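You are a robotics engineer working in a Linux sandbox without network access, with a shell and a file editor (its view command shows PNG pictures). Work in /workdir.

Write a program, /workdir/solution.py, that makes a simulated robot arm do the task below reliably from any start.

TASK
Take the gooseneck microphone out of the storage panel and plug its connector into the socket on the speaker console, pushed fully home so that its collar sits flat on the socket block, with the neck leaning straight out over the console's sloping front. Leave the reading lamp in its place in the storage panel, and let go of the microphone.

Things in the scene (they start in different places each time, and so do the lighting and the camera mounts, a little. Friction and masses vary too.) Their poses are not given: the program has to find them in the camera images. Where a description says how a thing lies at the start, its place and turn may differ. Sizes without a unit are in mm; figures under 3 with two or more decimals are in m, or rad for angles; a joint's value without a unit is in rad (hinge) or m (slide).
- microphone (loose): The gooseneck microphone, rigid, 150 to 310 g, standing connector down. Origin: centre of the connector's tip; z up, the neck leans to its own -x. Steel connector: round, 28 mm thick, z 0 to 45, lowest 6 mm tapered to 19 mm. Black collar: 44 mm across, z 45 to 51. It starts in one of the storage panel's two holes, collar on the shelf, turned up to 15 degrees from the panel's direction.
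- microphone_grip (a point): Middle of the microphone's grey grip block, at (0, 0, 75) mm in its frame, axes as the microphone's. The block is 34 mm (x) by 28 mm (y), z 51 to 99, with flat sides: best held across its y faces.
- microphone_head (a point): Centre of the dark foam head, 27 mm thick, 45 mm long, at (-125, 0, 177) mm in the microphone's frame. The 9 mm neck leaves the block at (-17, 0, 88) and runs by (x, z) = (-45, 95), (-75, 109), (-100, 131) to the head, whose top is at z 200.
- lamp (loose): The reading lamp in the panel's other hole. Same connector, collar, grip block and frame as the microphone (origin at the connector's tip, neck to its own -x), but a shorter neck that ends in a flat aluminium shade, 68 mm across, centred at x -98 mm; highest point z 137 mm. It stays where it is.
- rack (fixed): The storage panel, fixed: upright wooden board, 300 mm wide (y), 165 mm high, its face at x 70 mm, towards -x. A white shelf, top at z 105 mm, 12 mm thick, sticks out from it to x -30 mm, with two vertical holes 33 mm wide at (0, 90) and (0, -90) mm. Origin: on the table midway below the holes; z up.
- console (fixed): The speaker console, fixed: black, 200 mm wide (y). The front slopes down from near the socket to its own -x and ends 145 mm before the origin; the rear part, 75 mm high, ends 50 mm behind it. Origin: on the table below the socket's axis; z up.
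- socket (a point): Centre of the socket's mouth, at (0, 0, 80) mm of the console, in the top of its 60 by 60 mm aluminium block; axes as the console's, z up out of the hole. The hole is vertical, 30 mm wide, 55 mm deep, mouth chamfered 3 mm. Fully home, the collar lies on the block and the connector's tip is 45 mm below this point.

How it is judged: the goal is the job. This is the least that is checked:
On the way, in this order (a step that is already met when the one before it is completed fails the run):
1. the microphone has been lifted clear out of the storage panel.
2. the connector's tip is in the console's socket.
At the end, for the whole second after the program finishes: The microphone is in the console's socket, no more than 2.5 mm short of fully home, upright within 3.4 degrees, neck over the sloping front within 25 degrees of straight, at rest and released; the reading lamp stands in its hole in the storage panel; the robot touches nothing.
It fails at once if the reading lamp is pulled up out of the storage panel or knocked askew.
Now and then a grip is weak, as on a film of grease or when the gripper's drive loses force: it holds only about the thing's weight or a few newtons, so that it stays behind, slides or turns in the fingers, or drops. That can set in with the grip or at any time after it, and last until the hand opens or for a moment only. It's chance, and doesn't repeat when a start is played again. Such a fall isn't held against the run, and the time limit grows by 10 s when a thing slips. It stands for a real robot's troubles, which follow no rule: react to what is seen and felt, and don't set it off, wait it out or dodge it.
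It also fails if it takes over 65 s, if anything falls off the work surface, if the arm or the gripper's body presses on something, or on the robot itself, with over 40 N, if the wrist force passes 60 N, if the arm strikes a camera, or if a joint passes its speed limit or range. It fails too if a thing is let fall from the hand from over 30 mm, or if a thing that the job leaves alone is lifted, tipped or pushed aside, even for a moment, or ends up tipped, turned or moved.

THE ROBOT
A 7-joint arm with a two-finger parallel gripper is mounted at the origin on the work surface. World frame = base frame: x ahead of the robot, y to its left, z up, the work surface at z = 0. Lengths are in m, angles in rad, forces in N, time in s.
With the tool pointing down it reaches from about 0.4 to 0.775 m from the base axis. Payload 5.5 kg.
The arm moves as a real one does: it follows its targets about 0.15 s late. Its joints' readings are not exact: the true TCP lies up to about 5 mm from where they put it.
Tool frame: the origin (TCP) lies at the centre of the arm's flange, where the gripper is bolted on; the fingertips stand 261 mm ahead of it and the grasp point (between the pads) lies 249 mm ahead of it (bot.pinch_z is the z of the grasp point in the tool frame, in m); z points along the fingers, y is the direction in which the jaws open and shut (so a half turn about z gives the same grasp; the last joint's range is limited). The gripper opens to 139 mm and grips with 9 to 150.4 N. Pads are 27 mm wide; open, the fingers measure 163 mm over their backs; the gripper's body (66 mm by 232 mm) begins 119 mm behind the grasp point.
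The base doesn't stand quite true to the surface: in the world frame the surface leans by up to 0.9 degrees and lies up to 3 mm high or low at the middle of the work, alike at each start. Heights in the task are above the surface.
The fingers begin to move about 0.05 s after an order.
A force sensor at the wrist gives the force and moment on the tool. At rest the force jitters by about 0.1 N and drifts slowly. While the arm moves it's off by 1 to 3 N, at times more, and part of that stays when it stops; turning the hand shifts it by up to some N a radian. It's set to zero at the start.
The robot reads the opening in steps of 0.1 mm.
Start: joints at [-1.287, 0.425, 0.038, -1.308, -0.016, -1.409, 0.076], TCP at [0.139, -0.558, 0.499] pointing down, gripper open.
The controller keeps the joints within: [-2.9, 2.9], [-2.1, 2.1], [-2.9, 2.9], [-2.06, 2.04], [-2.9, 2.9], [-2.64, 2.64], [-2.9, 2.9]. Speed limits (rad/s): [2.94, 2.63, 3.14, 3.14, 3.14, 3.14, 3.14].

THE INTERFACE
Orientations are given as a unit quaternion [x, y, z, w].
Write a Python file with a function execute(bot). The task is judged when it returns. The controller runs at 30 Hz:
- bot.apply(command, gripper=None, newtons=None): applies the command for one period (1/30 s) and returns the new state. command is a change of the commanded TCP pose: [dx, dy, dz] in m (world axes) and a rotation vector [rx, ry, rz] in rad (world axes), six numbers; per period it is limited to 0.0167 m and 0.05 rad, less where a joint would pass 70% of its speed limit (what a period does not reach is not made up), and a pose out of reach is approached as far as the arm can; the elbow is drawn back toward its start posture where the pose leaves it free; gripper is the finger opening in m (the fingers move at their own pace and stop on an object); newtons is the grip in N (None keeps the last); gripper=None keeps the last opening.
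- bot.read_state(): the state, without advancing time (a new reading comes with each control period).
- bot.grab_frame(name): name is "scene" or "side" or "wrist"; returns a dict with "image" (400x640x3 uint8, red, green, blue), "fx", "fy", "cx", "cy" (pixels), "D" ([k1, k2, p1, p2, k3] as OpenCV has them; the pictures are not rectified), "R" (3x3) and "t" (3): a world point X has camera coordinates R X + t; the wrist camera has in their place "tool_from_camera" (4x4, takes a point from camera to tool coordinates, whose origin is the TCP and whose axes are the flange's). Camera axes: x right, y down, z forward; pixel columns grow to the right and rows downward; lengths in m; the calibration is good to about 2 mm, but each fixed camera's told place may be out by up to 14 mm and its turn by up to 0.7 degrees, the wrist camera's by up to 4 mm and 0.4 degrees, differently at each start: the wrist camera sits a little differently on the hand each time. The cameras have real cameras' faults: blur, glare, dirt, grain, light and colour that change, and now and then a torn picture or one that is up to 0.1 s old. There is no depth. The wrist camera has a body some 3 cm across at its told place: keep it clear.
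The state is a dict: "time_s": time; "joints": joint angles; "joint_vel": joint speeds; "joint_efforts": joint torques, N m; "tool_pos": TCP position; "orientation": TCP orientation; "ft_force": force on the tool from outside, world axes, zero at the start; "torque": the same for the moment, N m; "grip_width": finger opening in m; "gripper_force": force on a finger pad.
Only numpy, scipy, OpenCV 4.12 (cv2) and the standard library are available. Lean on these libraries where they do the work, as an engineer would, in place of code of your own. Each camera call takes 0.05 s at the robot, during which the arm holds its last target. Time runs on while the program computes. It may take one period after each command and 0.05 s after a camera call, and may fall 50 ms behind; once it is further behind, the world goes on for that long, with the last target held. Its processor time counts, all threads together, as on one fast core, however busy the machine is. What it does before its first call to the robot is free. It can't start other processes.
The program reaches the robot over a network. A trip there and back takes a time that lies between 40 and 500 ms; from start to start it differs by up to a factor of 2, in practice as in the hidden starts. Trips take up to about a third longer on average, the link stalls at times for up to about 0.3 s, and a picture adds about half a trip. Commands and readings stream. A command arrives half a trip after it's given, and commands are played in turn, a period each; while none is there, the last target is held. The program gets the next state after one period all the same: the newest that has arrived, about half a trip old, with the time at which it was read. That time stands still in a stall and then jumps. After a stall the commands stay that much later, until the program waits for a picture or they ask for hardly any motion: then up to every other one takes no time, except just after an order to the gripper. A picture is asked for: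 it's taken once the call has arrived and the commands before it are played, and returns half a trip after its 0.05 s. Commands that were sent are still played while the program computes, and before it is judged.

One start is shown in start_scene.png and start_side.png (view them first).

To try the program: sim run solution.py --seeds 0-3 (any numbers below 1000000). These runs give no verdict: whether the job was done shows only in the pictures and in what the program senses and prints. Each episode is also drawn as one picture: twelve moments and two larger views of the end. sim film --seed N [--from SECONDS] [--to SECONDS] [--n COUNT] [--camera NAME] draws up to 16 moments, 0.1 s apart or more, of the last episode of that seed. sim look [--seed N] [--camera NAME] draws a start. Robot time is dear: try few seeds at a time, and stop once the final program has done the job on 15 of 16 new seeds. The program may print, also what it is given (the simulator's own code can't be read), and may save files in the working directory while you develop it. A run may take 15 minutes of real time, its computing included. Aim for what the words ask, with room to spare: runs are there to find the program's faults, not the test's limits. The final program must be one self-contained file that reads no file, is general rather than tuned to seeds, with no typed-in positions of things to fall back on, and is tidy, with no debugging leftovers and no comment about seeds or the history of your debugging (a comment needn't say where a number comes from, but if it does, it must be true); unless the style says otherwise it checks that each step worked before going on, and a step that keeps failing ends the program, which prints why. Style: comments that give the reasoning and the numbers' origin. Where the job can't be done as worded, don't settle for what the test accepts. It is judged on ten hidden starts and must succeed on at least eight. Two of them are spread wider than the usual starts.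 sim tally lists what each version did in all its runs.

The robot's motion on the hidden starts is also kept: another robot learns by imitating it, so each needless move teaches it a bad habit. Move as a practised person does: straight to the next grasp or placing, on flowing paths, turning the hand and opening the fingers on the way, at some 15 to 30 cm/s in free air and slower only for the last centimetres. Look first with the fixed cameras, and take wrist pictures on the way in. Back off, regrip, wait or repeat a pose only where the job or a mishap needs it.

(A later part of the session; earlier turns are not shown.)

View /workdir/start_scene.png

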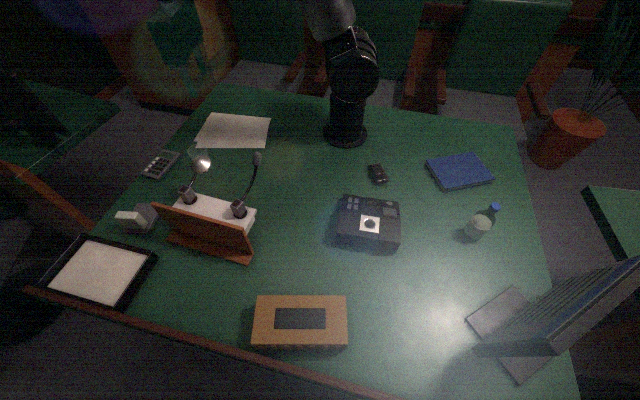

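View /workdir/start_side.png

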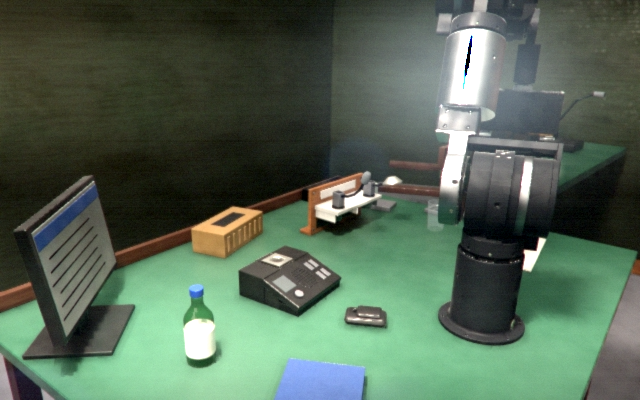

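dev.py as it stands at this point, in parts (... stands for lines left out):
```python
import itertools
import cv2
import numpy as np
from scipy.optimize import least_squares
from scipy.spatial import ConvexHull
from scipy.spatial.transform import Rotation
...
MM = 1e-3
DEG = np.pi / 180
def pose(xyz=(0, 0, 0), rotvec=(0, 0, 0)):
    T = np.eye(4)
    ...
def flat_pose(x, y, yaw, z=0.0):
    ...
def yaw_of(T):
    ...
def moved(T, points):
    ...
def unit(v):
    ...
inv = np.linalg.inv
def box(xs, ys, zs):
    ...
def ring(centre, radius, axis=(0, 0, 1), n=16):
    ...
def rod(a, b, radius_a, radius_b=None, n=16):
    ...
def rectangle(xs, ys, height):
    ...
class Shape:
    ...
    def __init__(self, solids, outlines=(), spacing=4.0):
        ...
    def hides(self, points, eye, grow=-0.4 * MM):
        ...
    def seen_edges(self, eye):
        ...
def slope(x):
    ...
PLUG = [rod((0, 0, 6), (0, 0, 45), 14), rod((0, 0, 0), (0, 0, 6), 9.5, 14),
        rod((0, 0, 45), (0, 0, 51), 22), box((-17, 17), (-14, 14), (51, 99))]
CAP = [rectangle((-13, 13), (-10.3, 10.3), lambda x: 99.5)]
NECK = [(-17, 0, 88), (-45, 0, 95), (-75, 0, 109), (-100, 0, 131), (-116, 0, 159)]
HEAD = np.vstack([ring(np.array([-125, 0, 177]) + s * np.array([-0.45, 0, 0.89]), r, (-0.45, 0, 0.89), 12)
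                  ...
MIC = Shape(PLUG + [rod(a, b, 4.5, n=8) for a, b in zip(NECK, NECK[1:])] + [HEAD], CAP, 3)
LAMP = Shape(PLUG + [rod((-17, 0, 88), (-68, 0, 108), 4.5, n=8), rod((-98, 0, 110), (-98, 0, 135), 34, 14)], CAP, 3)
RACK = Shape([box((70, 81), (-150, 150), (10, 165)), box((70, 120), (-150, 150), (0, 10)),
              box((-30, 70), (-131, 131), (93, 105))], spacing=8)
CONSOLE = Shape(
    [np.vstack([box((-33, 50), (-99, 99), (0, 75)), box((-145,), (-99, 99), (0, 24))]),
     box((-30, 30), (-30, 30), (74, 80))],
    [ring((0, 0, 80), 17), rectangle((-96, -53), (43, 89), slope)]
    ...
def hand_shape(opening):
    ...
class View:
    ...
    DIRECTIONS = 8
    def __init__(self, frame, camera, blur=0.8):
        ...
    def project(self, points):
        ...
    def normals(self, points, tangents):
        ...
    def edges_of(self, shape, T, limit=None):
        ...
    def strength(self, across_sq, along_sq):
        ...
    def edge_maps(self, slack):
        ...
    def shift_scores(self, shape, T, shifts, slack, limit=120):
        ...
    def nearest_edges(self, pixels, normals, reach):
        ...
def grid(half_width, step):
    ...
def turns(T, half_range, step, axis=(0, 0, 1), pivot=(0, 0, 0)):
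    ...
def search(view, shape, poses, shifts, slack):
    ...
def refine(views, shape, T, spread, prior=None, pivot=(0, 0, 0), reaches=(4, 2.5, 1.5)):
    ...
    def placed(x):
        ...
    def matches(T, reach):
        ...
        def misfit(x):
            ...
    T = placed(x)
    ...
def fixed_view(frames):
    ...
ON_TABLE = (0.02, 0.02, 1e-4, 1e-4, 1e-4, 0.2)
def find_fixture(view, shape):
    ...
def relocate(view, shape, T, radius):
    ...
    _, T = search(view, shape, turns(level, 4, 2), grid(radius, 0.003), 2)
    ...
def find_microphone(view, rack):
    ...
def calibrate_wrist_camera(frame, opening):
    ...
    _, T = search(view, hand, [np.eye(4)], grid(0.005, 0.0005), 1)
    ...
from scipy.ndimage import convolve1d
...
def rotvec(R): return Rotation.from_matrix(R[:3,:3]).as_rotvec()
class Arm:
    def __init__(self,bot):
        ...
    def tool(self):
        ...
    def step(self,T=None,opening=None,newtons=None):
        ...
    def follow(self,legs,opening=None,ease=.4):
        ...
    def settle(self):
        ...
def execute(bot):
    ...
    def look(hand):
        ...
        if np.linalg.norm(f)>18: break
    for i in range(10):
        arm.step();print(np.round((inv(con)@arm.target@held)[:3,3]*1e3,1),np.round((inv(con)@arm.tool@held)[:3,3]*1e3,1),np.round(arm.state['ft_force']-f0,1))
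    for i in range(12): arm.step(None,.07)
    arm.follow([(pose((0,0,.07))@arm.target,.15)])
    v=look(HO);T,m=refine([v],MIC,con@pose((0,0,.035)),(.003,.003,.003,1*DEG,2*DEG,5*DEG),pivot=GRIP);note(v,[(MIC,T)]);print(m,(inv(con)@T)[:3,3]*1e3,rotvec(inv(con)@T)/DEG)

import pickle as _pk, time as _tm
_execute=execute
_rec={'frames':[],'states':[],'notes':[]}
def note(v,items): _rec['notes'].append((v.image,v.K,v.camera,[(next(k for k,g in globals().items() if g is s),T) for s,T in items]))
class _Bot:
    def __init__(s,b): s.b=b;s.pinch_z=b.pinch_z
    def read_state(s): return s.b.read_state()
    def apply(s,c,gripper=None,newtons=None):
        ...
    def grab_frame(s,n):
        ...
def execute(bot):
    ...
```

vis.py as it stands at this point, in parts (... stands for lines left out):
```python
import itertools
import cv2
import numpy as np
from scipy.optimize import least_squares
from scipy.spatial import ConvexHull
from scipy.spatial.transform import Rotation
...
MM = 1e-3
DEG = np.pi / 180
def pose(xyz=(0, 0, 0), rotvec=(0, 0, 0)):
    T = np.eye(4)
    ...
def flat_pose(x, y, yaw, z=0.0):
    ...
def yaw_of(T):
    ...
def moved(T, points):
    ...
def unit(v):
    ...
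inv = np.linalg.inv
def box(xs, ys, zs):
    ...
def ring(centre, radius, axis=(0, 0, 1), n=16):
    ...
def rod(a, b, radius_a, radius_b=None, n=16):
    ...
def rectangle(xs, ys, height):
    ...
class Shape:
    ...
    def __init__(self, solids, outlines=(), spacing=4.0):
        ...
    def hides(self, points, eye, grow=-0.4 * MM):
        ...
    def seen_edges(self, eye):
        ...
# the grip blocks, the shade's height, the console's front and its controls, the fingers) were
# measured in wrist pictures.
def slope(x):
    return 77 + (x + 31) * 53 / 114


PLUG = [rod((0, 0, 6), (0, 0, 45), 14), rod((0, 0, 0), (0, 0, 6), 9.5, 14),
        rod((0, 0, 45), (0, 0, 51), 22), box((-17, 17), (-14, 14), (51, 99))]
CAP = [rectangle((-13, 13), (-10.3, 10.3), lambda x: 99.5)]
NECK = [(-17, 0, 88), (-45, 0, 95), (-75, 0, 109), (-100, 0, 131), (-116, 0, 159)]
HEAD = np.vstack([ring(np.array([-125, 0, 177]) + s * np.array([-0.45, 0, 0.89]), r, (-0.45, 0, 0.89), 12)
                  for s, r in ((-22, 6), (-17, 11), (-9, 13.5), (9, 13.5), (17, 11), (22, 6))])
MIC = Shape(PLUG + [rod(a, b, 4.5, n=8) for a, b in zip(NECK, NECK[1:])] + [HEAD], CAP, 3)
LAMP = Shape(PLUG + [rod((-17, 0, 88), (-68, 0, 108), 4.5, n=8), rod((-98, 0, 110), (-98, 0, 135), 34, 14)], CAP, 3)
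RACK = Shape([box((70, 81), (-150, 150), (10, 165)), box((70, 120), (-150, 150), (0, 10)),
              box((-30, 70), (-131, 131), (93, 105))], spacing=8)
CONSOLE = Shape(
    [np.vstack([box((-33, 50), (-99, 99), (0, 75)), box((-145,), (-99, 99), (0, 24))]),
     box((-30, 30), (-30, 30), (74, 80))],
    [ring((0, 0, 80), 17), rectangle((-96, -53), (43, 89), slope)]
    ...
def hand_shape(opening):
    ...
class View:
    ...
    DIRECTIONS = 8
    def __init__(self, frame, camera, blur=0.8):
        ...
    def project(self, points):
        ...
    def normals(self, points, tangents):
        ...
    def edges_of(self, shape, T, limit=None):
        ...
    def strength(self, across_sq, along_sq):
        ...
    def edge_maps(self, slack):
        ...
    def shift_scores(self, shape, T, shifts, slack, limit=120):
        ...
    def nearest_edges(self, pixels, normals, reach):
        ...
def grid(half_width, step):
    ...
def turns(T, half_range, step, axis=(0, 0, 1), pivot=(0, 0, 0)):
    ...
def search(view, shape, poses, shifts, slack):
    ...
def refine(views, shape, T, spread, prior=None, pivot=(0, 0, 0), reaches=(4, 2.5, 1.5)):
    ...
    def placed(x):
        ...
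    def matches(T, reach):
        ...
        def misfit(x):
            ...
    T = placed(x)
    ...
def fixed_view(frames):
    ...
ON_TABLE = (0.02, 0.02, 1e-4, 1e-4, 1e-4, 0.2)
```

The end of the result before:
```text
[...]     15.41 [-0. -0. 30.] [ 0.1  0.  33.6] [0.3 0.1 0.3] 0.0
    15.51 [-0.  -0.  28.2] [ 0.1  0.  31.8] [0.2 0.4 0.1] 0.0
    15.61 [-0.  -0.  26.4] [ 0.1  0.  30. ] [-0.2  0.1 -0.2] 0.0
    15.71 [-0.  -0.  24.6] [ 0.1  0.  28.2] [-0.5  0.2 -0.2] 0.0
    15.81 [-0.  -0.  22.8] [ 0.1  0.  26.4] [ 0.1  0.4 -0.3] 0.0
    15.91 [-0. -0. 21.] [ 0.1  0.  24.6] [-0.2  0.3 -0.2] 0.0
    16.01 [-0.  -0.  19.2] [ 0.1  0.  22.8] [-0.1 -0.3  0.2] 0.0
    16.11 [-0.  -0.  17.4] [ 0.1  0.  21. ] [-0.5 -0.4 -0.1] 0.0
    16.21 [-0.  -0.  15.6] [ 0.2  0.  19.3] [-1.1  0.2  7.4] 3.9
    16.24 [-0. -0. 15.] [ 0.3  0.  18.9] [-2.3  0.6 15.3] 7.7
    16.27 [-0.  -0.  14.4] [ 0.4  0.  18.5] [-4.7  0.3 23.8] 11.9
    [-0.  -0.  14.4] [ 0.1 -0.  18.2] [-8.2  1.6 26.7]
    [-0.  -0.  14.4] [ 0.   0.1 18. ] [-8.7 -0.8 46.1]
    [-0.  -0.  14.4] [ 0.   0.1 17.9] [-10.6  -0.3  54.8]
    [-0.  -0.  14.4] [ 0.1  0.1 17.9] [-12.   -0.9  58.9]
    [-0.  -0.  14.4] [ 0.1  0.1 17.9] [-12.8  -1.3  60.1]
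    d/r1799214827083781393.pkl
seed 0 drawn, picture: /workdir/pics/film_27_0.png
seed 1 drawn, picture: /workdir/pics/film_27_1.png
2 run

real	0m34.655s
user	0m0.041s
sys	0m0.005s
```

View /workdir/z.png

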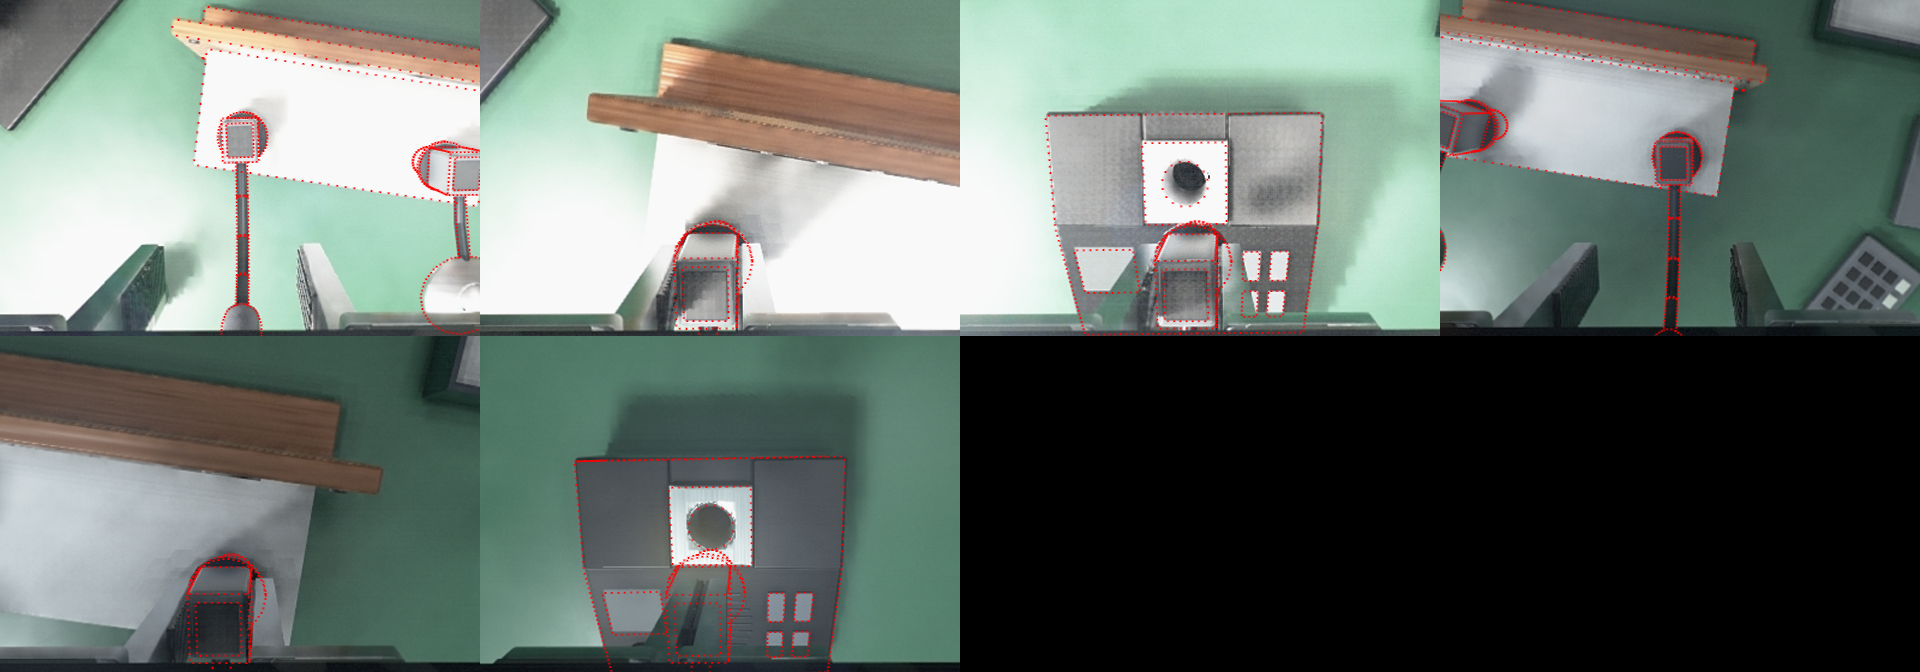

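```bash
cd /workdir; cat > st.py <<'E'
import sys,pickle,numpy as np
np.set_printoptions(precision=3,suppress=True,linewidth=200)
r=pickle.load(open(sys.argv[1],'rb'));a,b,k=map(float,sys.argv[2:5])
for c,g,s in r['states'][::int(k)]:
    if a<=s['time_s']<=b: print(round(s['time_s'],2),np.round(s['tool_pos']*1e3,1),np.round(s['ft_force'],1),np.round(s['torque'],2),round(s['grip_width']*1e3,1),round(s['gripper_force'],1))
E
python3 st.py d/r1799214827083781393.pkl 4.8 9 2; echo; python3 st.py d/r1799214819385501504.pkl 6.6 13 3;  sim film --seed 1 --from 5.5 --to 10 --n 12
```

View /workdir/pics/film_27_1.png

```text
4.81 [ 607.  -340.1  414.8] [ 0.2  0.8 -0. ] [ 0.01 -0.02  0.01] 70.0 0.0
4.88 [ 606.9 -340.1  406.8] [ 0.7  0.8 -0.2] [ 0.02 -0.03  0.01] 70.0 0.0
4.94 [ 606.8 -340.2  400.4] [ 0.2  0.6 -0.4] [0.02 0.   0.02] 70.0 0.0
5.01 [ 606.7 -340.4  395.4] [-0.2  0.7 -0.3] [ 0.01 -0.01  0.01] 70.0 0.0
5.08 [ 606.7 -340.5  391.9] [-0.2  1.  -0.7] [ 0.03 -0.    0.01] 70.0 0.0
5.14 [ 606.6 -340.5  389.9] [ 0.4  0.6 -0.2] [-0.    0.01  0.01] 70.0 0.0
5.21 [ 606.6 -340.6  388.9] [ 0.3  0.9 -0.1] [ 0.02 -0.02  0.03] 70.0 0.0
5.28 [ 606.6 -340.5  388.5] [0.5 0.8 0.2] [ 0.01 -0.02  0.01] 70.0 0.0
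5.34 [ 606.4 -340.4  388.2] [0.  0.8 0.1] [ 0.   -0.01  0.01] 70.0 0.0
5.41 [ 606.3 -340.4  388.1] [ 0.   0.8 -0.1] [0.04 0.   0.02] 65.3 0.0
5.47 [ 606.4 -340.4  388.1] [0.1 0.8 0.1] [ 0.02 -0.01  0.03] 49.7 0.0
5.54 [ 606.5 -340.5  388.1] [0.4 0.9 0.4] [ 0.03 -0.   -0.01] 31.2 0.0
5.61 [ 606.5 -340.5  388.1] [-0.9  1.3  2.7] [0.23 0.33 0.02] 27.9 35.0
5.67 [ 606.5 -340.5  388.1] [-0.7  1.3  1.4] [0.21 0.26 0.02] 27.9 35.0
5.74 [ 606.6 -340.5  388.1] [-0.9  1.3  1.6] [0.21 0.29 0.02] 27.9 35.0
5.81 [ 606.6 -340.6  388.1] [-0.8  1.3  1.3] [0.11 0.18 0.01] 28.0 13.6
5.88 [ 606.6 -340.5  388.1] [-0.7  1.2  1.1] [ 0.11  0.18 -0.  ] 28.0 12.0
6.12 [ 606.7 -340.5  388. ] [-0.6  1.3  1.3] [0.06 0.14 0.01] 28.0 11.9
6.18 [ 606.7 -340.5  388. ] [-0.6  1.   0.7] [0.06 0.2  0.  ] 28.0 11.9
6.25 [ 606.7 -340.6  388. ] [-0.3  1.  -0.6] [-0.    0.05  0.01] 28.0 11.9
6.32 [ 606.7 -340.6  388.2] [-0.6  1.1 -1.5] [0.06 0.08 0.  ] 28.0 11.9
6.38 [ 606.8 -340.7  388.8] [-0.2  0.9 -1.7] [-0.02 -0.01 -0.  ] 28.0 11.9
6.45 [ 606.8 -340.7  390.1] [ 0.5  0.3 -1.8] [-0.12 -0.03  0.02] 28.0 11.9
6.52 [ 606.8 -340.7  392.4] [ 0.2  0.1 -2.1] [-0.11 -0.02  0.  ] 28.0 11.9
6.58 [ 606.8 -340.7  396.5] [-0.3  0.5 -1.8] [-0.1  -0.01  0.01] 28.0 11.9
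6.64 [ 606.8 -340.7  401.6] [-0.2  0.8 -1.9] [0.1  0.01 0.02] 28.0 11.9
6.72 [ 606.7 -340.8  409.5] [-0.8 -0.4 -0.8] [0.1  0.01 0.01] 28.0 11.9
6.78 [ 606.5 -341.   416.9] [-1.   1.4 -1.8] [0.05 0.01 0.  ] 27.9 11.9
6.85 [ 606.3 -341.1  424.4] [-0.   0.9 -0.7] [-0.06  0.    0.02] 23.6 0.1
6.92 [ 606.4 -341.   432.5] [-1.1  1.3 -1. ] [-0.   -0.02  0.01] 5.8 0.0
6.98 [ 606.5 -340.7  441.9] [-0.2  0.4 -1.1] [-0.   -0.01  0.01] 1.4 0.0
7.05 [ 606.7 -340.5  453. ] [ 1.   1.  -1.6] [ 0.02 -0.01  0.03] 0.4 0.0
7.12 [ 606.9 -340.2  465.9] [-0.8  2.7  0.1] [0.02 0.01 0.01] 0.4 0.0
7.18 [ 607.1 -340.   480. ] [-0.9  1.4 -1.3] [ 0.01 -0.01  0.01] 0.4 0.0
7.25 [ 607.2 -339.8  494.6] [ 0.2  0.4 -0.6] [ 0.02 -0.01  0.01] 0.4 0.0
7.32 [ 607.2 -339.6  509.3] [-0.3 -0.5 -0.3] [ 0.01 -0.03  0.02] 0.4 0.0
7.38 [ 606.9 -339.3  523.3] [-0.7 -0.3  1.4] [-0.05 -0.02  0.04] 0.4 0.0
7.45 [ 606.1 -337.8  534.9] [ 1.  -0.6  3. ] [-0.15 -0.03  0.01] 0.4 0.0
7.52 [ 604.7 -333.6  543.1] [-0.3 -2.4  1.8] [-0.32  0.    0.01] 0.4 0.0
7.58 [ 602.7 -325.1  548.7] [ 2.  -1.6  0.9] [-0.25 -0.29  0.03] 0.4 0.0
7.65 [ 599.  -312.7  552.7] [-0.4 -1.5  0.7] [-0.11 -0.01  0.01] 0.4 0.0
7.72 [ 594.7 -298.1  555.9] [ 0.7 -0.1  1. ] [-0.06 -0.03  0.02] 0.4 0.0
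7.78 [ 590.  -282.3  558.4] [-0.3 -1.1  1.6] [-0.   -0.02  0.02] 0.4 0.0
7.85 [ 585.2 -266.1  559.9] [-1.2  1.8  0.2] [-0.   -0.01  0.02] 0.4 0.0
7.92 [ 580.5 -249.9  560.5] [-1.  -0.1  1.4] [0.03 0.   0.01] 0.4 0.0
7.98 [ 575.8 -233.8  560.6] [-0.5  0.8  1.4] [0.03 0.   0.02] 0.4 0.0
8.05 [ 571.2 -217.8  560.5] [-1.   2.1 -1.3] [ 0.01 -0.02  0.02] 0.4 0.0
8.12 [ 566.6 -201.8  560.3] [0.7 1.3 0.2] [ 0.   -0.   -0.01] 0.4 0.0
8.18 [ 561.9 -185.8  560.2] [ 0.1  0.6 -0.7] [ 0.01  0.01 -0.  ] 0.4 0.0
8.25 [ 557.3 -169.8  560.2] [-1.1  0.9 -0.1] [0.01 0.03 0.02] 0.4 0.0
8.32 [ 552.6 -153.8  560.1] [-0.8  0.4  0.1] [ 0.   -0.    0.01] 0.4 0.0
8.38 [ 547.9 -137.8  560.1] [-0.3  0.3  1.4] [ 0.01 -0.01  0.02] 0.4 0.0
8.45 [ 543.3 -121.8  560.1] [ 1.3  0.7 -0.3] [0.01 0.01 0.  ] 0.4 0.0
8.52 [ 538.6 -105.9  560.1] [-0.6  0.9  0. ] [ 0.01 -0.02  0.01] 0.4 0.0
8.58 [533.9 -89.9 560. ] [ 0.4  1.8 -0.5] [0.01 0.   0.  ] 0.4 0.0
8.65 [529.3 -73.9 560. ] [-0.4  1.  -0. ] [ 0.01 -0.01  0.01] 0.4 0.0
8.71 [525.2 -59.9 560. ] [ 0.3  0.2 -0.7] [0.   0.01 0.01] 0.4 0.0
8.78 [519.9 -42.  560. ] [ 1.2  0.5 -0.7] [0.02 0.01 0.01] 0.4 0.0
8.85 [515.2 -26.3 560. ] [ 0.6 -0.5  0.2] [ 0.03  0.01 -0.  ] 0.4 0.0
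8.92 [510.4 -10.7 560. ] [-1.6  1.  -0.6] [-0.03  0.03  0.01] 0.4 0.0
8.98 [505.8   5.  559.8] [-0.  -0.1  0.1] [-0.01  0.    0.01] 0.4 0.0

6.65 [548.8 365.6 405.5] [ 0.1 -0.7 -0.9] [-0.03 -0.02  0.02] 70.0 0.0
6.76 [548.4 365.9 394.8] [-1.1 -0.6 -0.4] [-0.02  0.01  0.01] 70.0 0.0
6.85 [548.2 366.2 389. ] [-0.2 -0.4 -0. ] [-0.02 -0.    0.01] 70.0 0.0
6.95 [548.1 366.3 385.5] [-1.1 -0.3 -0.1] [-0.   -0.    0.01] 70.0 0.0
7.05 [547.9 366.3 384.2] [-0.8 -0.5  0.1] [-0.03  0.    0.03] 70.0 0.0
7.15 [547.7 366.1 383.7] [-1.1 -0.2 -0.1] [-0.04  0.02  0.02] 70.0 0.0
7.25 [547.8 366.1 383.8] [-0.9 -0.1 -0.2] [-0.04 -0.01 -0.  ] 66.7 0.0
7.35 [547.9 366.2 383.8] [-0.6 -0.1  0.2] [-0.05  0.   -0.  ] 43.0 0.0
7.45 [548.  366.3 383.8] [-2.4 -1.3  2.4] [-0.38  0.43 -0.01] 27.9 34.9
7.56 [548.  366.3 383.8] [-2.  -1.   3.4] [-0.36  0.43 -0.01] 27.9 34.9
7.65 [548.1 366.3 383.8] [-2.3 -1.2  3.9] [-0.39  0.49 -0.01] 27.9 34.9
7.76 [548.1 366.3 383.8] [-2.4 -1.1  4.6] [-0.45  0.54 -0.02] 27.9 34.9
7.97 [548.1 366.4 383.8] [-2.7 -1.6  6.1] [-0.58  0.61 -0.01] 27.9 34.9
8.07 [548.2 366.3 383.8] [-1.7 -1.   2.6] [-0.41  0.35 -0.01] 27.9 34.9
8.18 [548.2 366.4 384.1] [-0.8  0.1 -3.3] [-0.03 -0.03  0.01] 27.9 34.9
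8.28 [548.1 366.4 386.1] [-0.6 -0.3 -3.5] [-0.01 -0.02  0.02] 27.9 34.9
8.38 [548.1 366.5 391.2] [-1.2 -1.2 -4.1] [-0.05 -0.02  0.  ] 27.9 34.9
8.48 [548.2 366.5 401.4] [-1.2 -0.7 -2.6] [-0.03 -0.02  0.01] 27.9 34.9
8.57 [548.2 366.4 411.5] [-0.6 -0.7 -3.8] [-0.03 -0.03 -0.  ] 27.9 34.9
8.68 [548.1 366.3 422.9] [-0.6 -0.8 -4. ] [-0.03 -0.    0.  ] 27.9 34.9
8.78 [548.3 365.8 437.3] [ 0.9 -0.4 -4.1] [-0.08 -0.02  0.01] 27.9 34.9
8.88 [548.4 365.7 453.1] [-1.1 -0.7 -5.1] [-0.06 -0.04 -0.  ] 27.9 34.9
8.97 [548.  366.3 473.6] [-1.  -1.5 -1.9] [-0.06 -0.02  0.  ] 27.9 34.9
9.07 [547.6 366.9 495.5] [-1.2 -0.9 -2.2] [-0.02 -0.    0.01] 27.9 34.9
9.18 [547.5 366.5 518.5] [-0.7 -0.1 -1.9] [ 0.07 -0.02  0.02] 27.9 34.9
9.28 [547.6 363.1 534.4] [-1.   1.8 -0.8] [ 0.28  0.04 -0.  ] 27.9 34.9
9.38 [548.4 351.2 545.9] [-1.5  1.7 -1. ] [0.26 0.06 0.01] 27.9 34.9
9.45 [549.1 338.6 550. ] [-0.6  1.6 -0.7] [ 0.19 -0.01 -0.01] 27.9 34.9
9.57 [550.4 309.3 554.3] [ 0.1 -3.3 -3.6] [-0.42 -0.01  0.02] 27.9 34.9
9.68 [551.1 292.1 556.2] [ 0.2  0.2 -0.8] [ 0.12 -0.03 -0.  ] 27.9 34.9
9.78 [552.1 270.6 554.7] [-1.1  1.1 -3.4] [0.1  0.03 0.01] 27.9 34.9
9.88 [553.3 248.3 554.7] [-1.5  0.2 -2.7] [-0.02 -0.    0.01] 27.9 34.9
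9.98 [554.6 221.1 555.3] [-2.6  1.  -3.6] [-0.05 -0.    0.  ] 27.9 34.9
10.07 [555.7 198.2 555.5] [-0.9  1.1 -3.2] [-0.03  0.    0.02] 27.9 34.9
10.18 [557.  171.1 555.5] [-1.3  1.2 -2.9] [-0.03  0.02  0.01] 27.9 34.9
10.28 [558.1 148.3 555.4] [-2.3 -1.  -2.8] [-0.03 -0.    0.01] 27.9 34.9
10.38 [559.4 121.3 555.4] [-0.9 -0.4 -3.5] [-0.02  0.03 -0.  ] 27.9 34.9
10.48 [560.6  96.3 555.4] [ 0.  -0.7 -2.5] [-0.01  0.01  0.01] 27.9 34.9
10.57 [561.7  73.5 555.4] [-1.  -0.9 -2. ] [-0.03  0.02 -0.01] 27.9 34.9
10.68 [562.9  48.6 555.4] [-0.3 -1.1 -1. ] [-0.03  0.02 -0.  ] 27.9 34.9
10.78 [563.8  23.6 555.5] [-1.9 -1.7 -2.3] [-0.02  0.01 -0.02] 27.9 34.9
10.88 [564.5  -3.3 556. ] [-0.8 -1.  -2. ] [-0.03  0.03  0.02] 27.9 34.9
10.97 [565.5 -25.7 555.5] [-0.7 -1.3 -1.9] [-0.06  0.04  0.01] 27.9 34.9
11.07 [566.7 -48.6 552.7] [-0.7 -0.9 -3.3] [-0.1   0.03  0.01] 27.9 34.9
11.18 [567.9 -69.3 547.6] [-2.2 -0.2 -2.6] [-0.09 -0.    0.  ] 27.9 34.9
11.28 [569.1 -89.6 539.5] [-1.7 -0.5 -2.3] [-0.03  0.03  0.  ] 27.9 34.9
11.38 [ 569.9 -106.   531.8] [-0.9 -1.2 -2.9] [-0.02  0.04 -0.01] 27.9 34.9
11.47 [ 570.8 -123.9  523.2] [-0.6 -0.6 -5.1] [-0.01  0.03  0.01] 27.9 34.9
11.57 [ 571.8 -141.9  514.6] [-0.8 -0.4 -2.6] [-0.02  0.02 -0.  ] 27.9 34.9
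11.68 [ 572.7 -159.9  505.7] [-0.9 -1.4 -1.4] [-0.02  0.02  0.01] 27.9 34.9
11.78 [ 573.6 -178.   495.7] [-1.2 -1.1 -2.2] [0.01 0.05 0.01] 27.9 34.9
11.88 [ 574.8 -196.4  486.1] [-1.8 -1.5 -3.3] [-0.01 -0.01  0.  ] 27.9 34.9
11.98 [ 575.9 -216.4  476.1] [-0.3 -0.7 -2.7] [-0.03  0.06  0.01] 27.9 34.9
12.07 [ 576.9 -232.9  468.1] [-0.3  0.1 -3.2] [-0.03  0.02  0.  ] 27.9 34.9
12.18 [ 577.9 -250.4  459.5] [-0.3 -0.9 -3.6] [-0.06  0.    0.01] 27.9 34.9
12.28 [ 578.5 -266.9  451.1] [-0.7 -1.3 -3.9] [-0.2   0.01  0.  ] 27.9 34.9
12.38 [ 578.8 -276.5  446. ] [-1.3 -1.5 -4.1] [-0.22  0.04  0.03] 27.9 34.9
12.47 [ 579.  -279.9  444.5] [-1.2 -0.9 -3.2] [-0.14  0.02  0.01] 27.9 34.9
12.91 [ 579.8 -280.5  445.1] [-0.8 -0.5 -2.9] [-0.01  0.02  0.03] 27.9 34.9
picture: /workdir/pics/part_0_1.png
```

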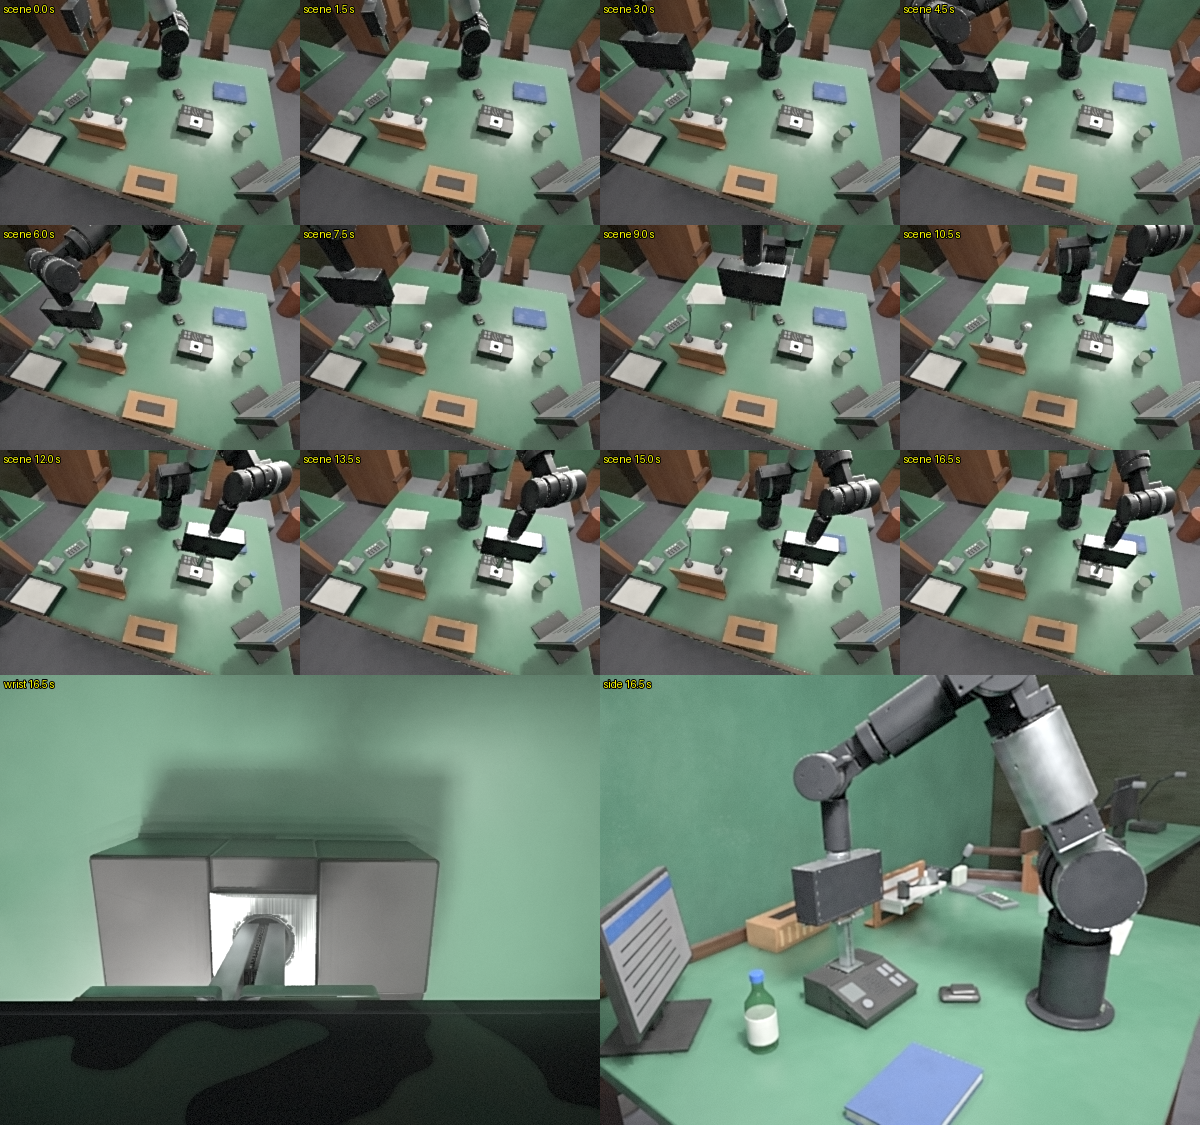

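```bash
cd /workdir; cat > t4.py <<'E'
import pickle
exec(open('dev.py').read().split('import pickle as _pk')[0])
out=[]
for fn in ['d/r1799214819385501504.pkl','d/r1799214827083781393.pkl']:
    N=pickle.load(open(fn,'rb'))['notes'];row=[]
    for (im,K,cam,items),(x,y,w) in zip(N,[(255,95,100),(240,190,100),(150,100,250)]):
        v=View(dict(image=im,fx=K[0,0],fy=K[1,1],cx=K[0,2],cy=K[1,2],D=[0]*5),cam);k=640/w
        o=cv2.resize((255*(im[y:y+w,x:x+w,::-1]/255)**.7).astype('u1'),(640,640),interpolation=cv2.INTER_CUBIC)
        for n,T in items:
            p,_=v.edges_of(globals()[n],T)
            for u in (v.project(moved(T,p))+.5-(x,y))*k-.5: cv2.circle(o,(int(u[0]*8),int(u[1]*8)),7,(0,0,255),-1,cv2.LINE_AA,3)
        row.append(o)
    out.append(np.hstack(row))
cv2.imwrite('z.png',np.vstack(out))
E
python3 t4.py
```

View /workdir/z.png

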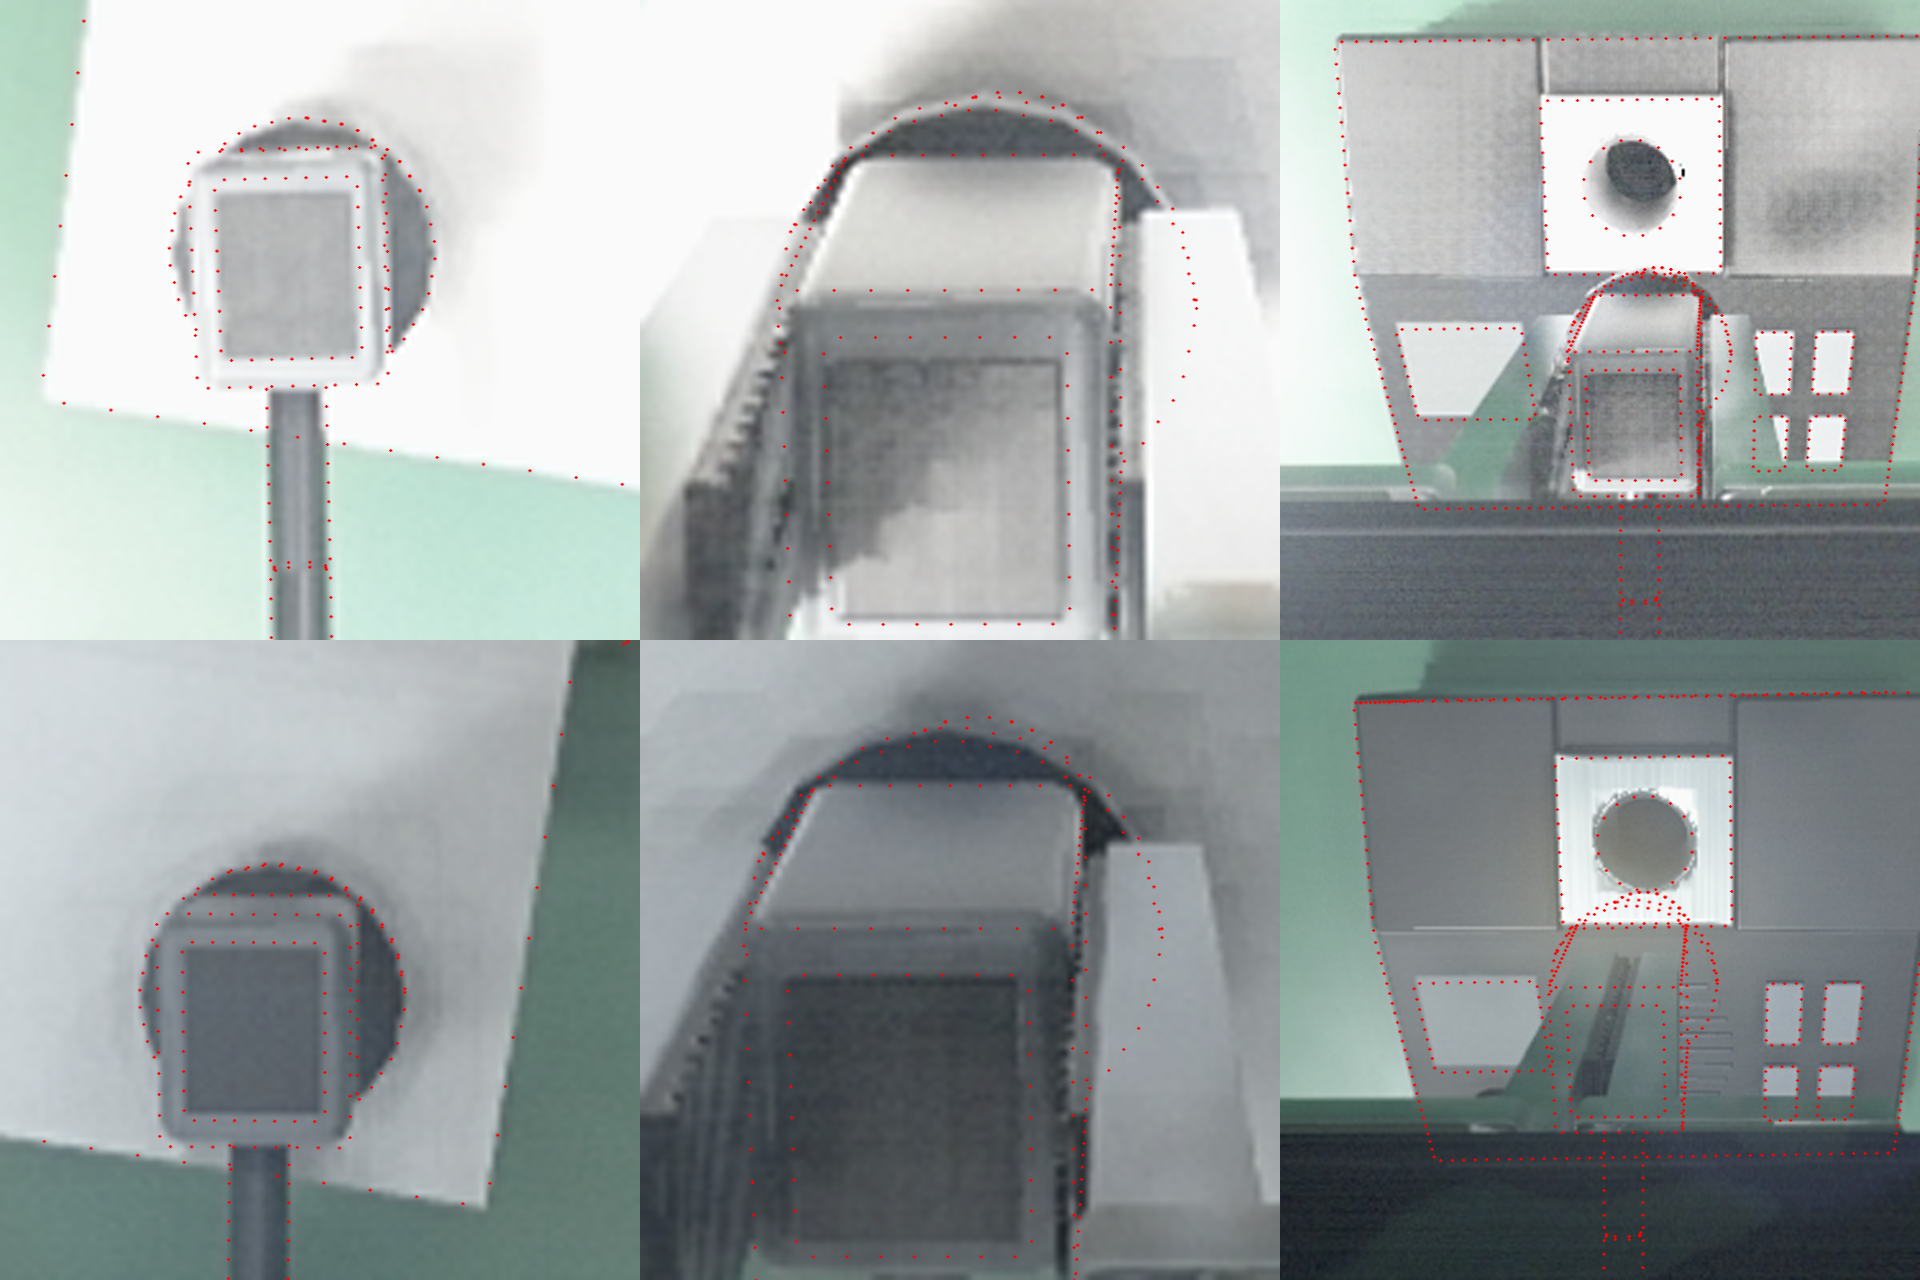

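```bash
cd /workdir; sed -i 's/rectangle((-13, 13), (-10.3, 10.3), lambda x: 99.5)/rectangle((-12, 12), (-10, 10), lambda x: 99.5)/; s/box((-17, 17), (-14, 14), (51, 99))/box((-16.5, 16.5), (-13.5, 13.5), (51, 98.7))/' vis.py; cat > t5.py <<'E'
import pickle,glob
exec(open('vis.py').read()+open('per.py').read())
np.set_printoptions(precision=2,suppress=True,linewidth=200)
HC=hand_shape(.028)
def tool(s): return pose(s['tool_pos'],Rotation.from_quat(s['orientation']).as_rotvec())
D=[]
for fn in ['d/r1799214819385501504.pkl','d/r1799214827083781393.pkl']:
    r=pickle.load(open(fn,'rb'));im,K,cam,items=r['notes'][2]
    v=View(dict(image=im,fx=K[0,0],fy=K[1,1],cx=K[0,2],cy=K[1,2],D=[0]*5),cam);v.blockers=[(HC,tool(r['frames'][-1][2])),(MIC,items[0][1])];D.append([[v],items[1][1]])
    print(items[1][1][2,3])
l,fr=pickle.load(open('d/ex.pkl','rb'));P=pickle.load(open(sorted(glob.glob('d/p*'))[3],'rb'))
cam=calibrate_wrist_camera(P['wrist'][0],.13875)
for f,s in fr[4:7]:
    v=View(f,tool(s)@cam);v.blockers=[(HC,tool(s))];D.append([[v],relocate(v,CONSOLE,flat_pose(.62,.276,.16),.01)[0]])
def con(q):
    sl=lambda x:q[5]+(x+31)*(q[5]-q[6])/114
    return Shape([np.vstack([box((q[0],q[1]),(-q[2],q[2]),(0,75)),box((q[4],),(-q[3],q[3]),(0,q[6]))]),box((-30,30),(-30,30),(74,80))],
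    [ring((0,0,80),q[7]),rectangle((q[8],q[9]),(q[10],q[11]),sl)]+[rectangle(xs,ys,sl) for xs in ((q[12],q[13]),(q[14],q[15])) for ys in ((q[16],q[17]),(q[18],q[19]))],spacing=5)
q=np.array([-33,49.3,98,99,-145,77,24,17,-96,-53,43,89,-125,-96,-85,-56,-79,-65,-56,-43.])
for it in range(4):
    sh=con(q)
    for d in D:
        d[1],m=refine(d[0],sh,d[1],(0.05,0.05,0.005,.5*DEG,.5*DEG,.3),prior=flat_pose(*d[1][:2,3],yaw_of(d[1])),pivot=(0,0,.08));print(moved(d[1],[0,0,.08])*1e3,Rotation.from_matrix(d[1][:3,:3]).as_rotvec()/DEG,round(m,2))
    def cost(q):
        h=con(q);c=0
        for (v,),T in D:
            p,t=v.edges_of(h,T);w=moved(T,p);d,s=v.nearest_edges(v.project(w),v.normals(w,t@T[:3,:3].T),2);c-=np.mean(s*np.exp(-d*d))
        return c
    for k in range(20):
        if k in(5,6):continue
        ds=np.linspace(-1,1,7)*(1.5 if it==0 else .6);q[k]+=ds[np.argmin([cost(q+np.eye(20)[k]*d)+1e-4*abs(d) for d in ds])]
    print(q)
E
OMP_NUM_THREADS=1 python3 t5.py
```

```text
0.0014943473572186228
-0.0025918634240371524
[ 608.74 -266.74   81.14] [0.21 0.78 6.84] 0.72
[457.63 256.13  79.61] [-0.    1.26  1.07] 0.78
[619.51 276.51  77.95] [0.08 0.76 9.23] 0.85
[620.53 276.32  80.38] [-0.66  0.6   9.04] 0.75
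[619.99 276.61  80.68] [0.43 0.18 9.5 ] 0.71
[ -34.5   49.3   98.   100.  -145.    77.    24.    17.   -96.5  -52.5   42.5   88.5 -124.5  -96.   -85.   -56.   -79.   -65.   -56.5  -42.5]
[ 608.97 -266.64   81.58] [0.06 0.62 6.75] 0.75
[457.48 256.19  78.81] [-0.1   1.16  1.  ] 0.79
[619.43 276.56  77.87] [-0.14  0.71  9.25] 0.85
[620.33 276.27  79.57] [-0.55  0.79  9.16] 0.79
[619.99 276.6   80.66] [0.41 0.17 9.51] 0.7
[ -34.7   49.1   97.8  100.  -145.2   77.    24.    17.   -96.3  -52.3   42.7   88.5 -124.5  -96.   -85.   -56.   -78.8  -65.   -56.7  -42.7]
[ 608.98 -266.7    81.52] [0.15 0.82 6.77] 0.77
[457.59 256.19  79.12] [-0.17  1.08  0.93] 0.78
[619.42 276.51  78.08] [-0.13  0.63  9.26] 0.85
[620.23 276.33  79.43] [-0.49  0.85  9.29] 0.79
[620.21 276.58  81.25] [0.43 0.11 9.52] 0.71
[ -34.7   49.1   97.8  100.  -145.4   77.    24.    17.   -96.3  -52.1   42.7   88.5 -124.7  -96.   -85.   -56.   -78.8  -65.   -56.7  -42.7]
[ 609.21 -266.6    82.13] [-0.05  0.54  6.68] 0.77
[457.58 256.18  79.03] [-0.18  1.06  0.92] 0.78
[619.37 276.5   78.36] [-0.07  0.46  9.28] 0.85
[620.09 276.34  79.28] [-0.45  0.83  9.36] 0.79
[620.17 276.59  81.22] [0.43 0.13 9.47] 0.71
[ -34.7   48.9   97.8  100.  -145.4   77.    24.    17.   -96.3  -52.1   42.7   88.5 -124.7  -96.   -85.   -56.   -78.8  -65.   -56.7  -42.7]
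```

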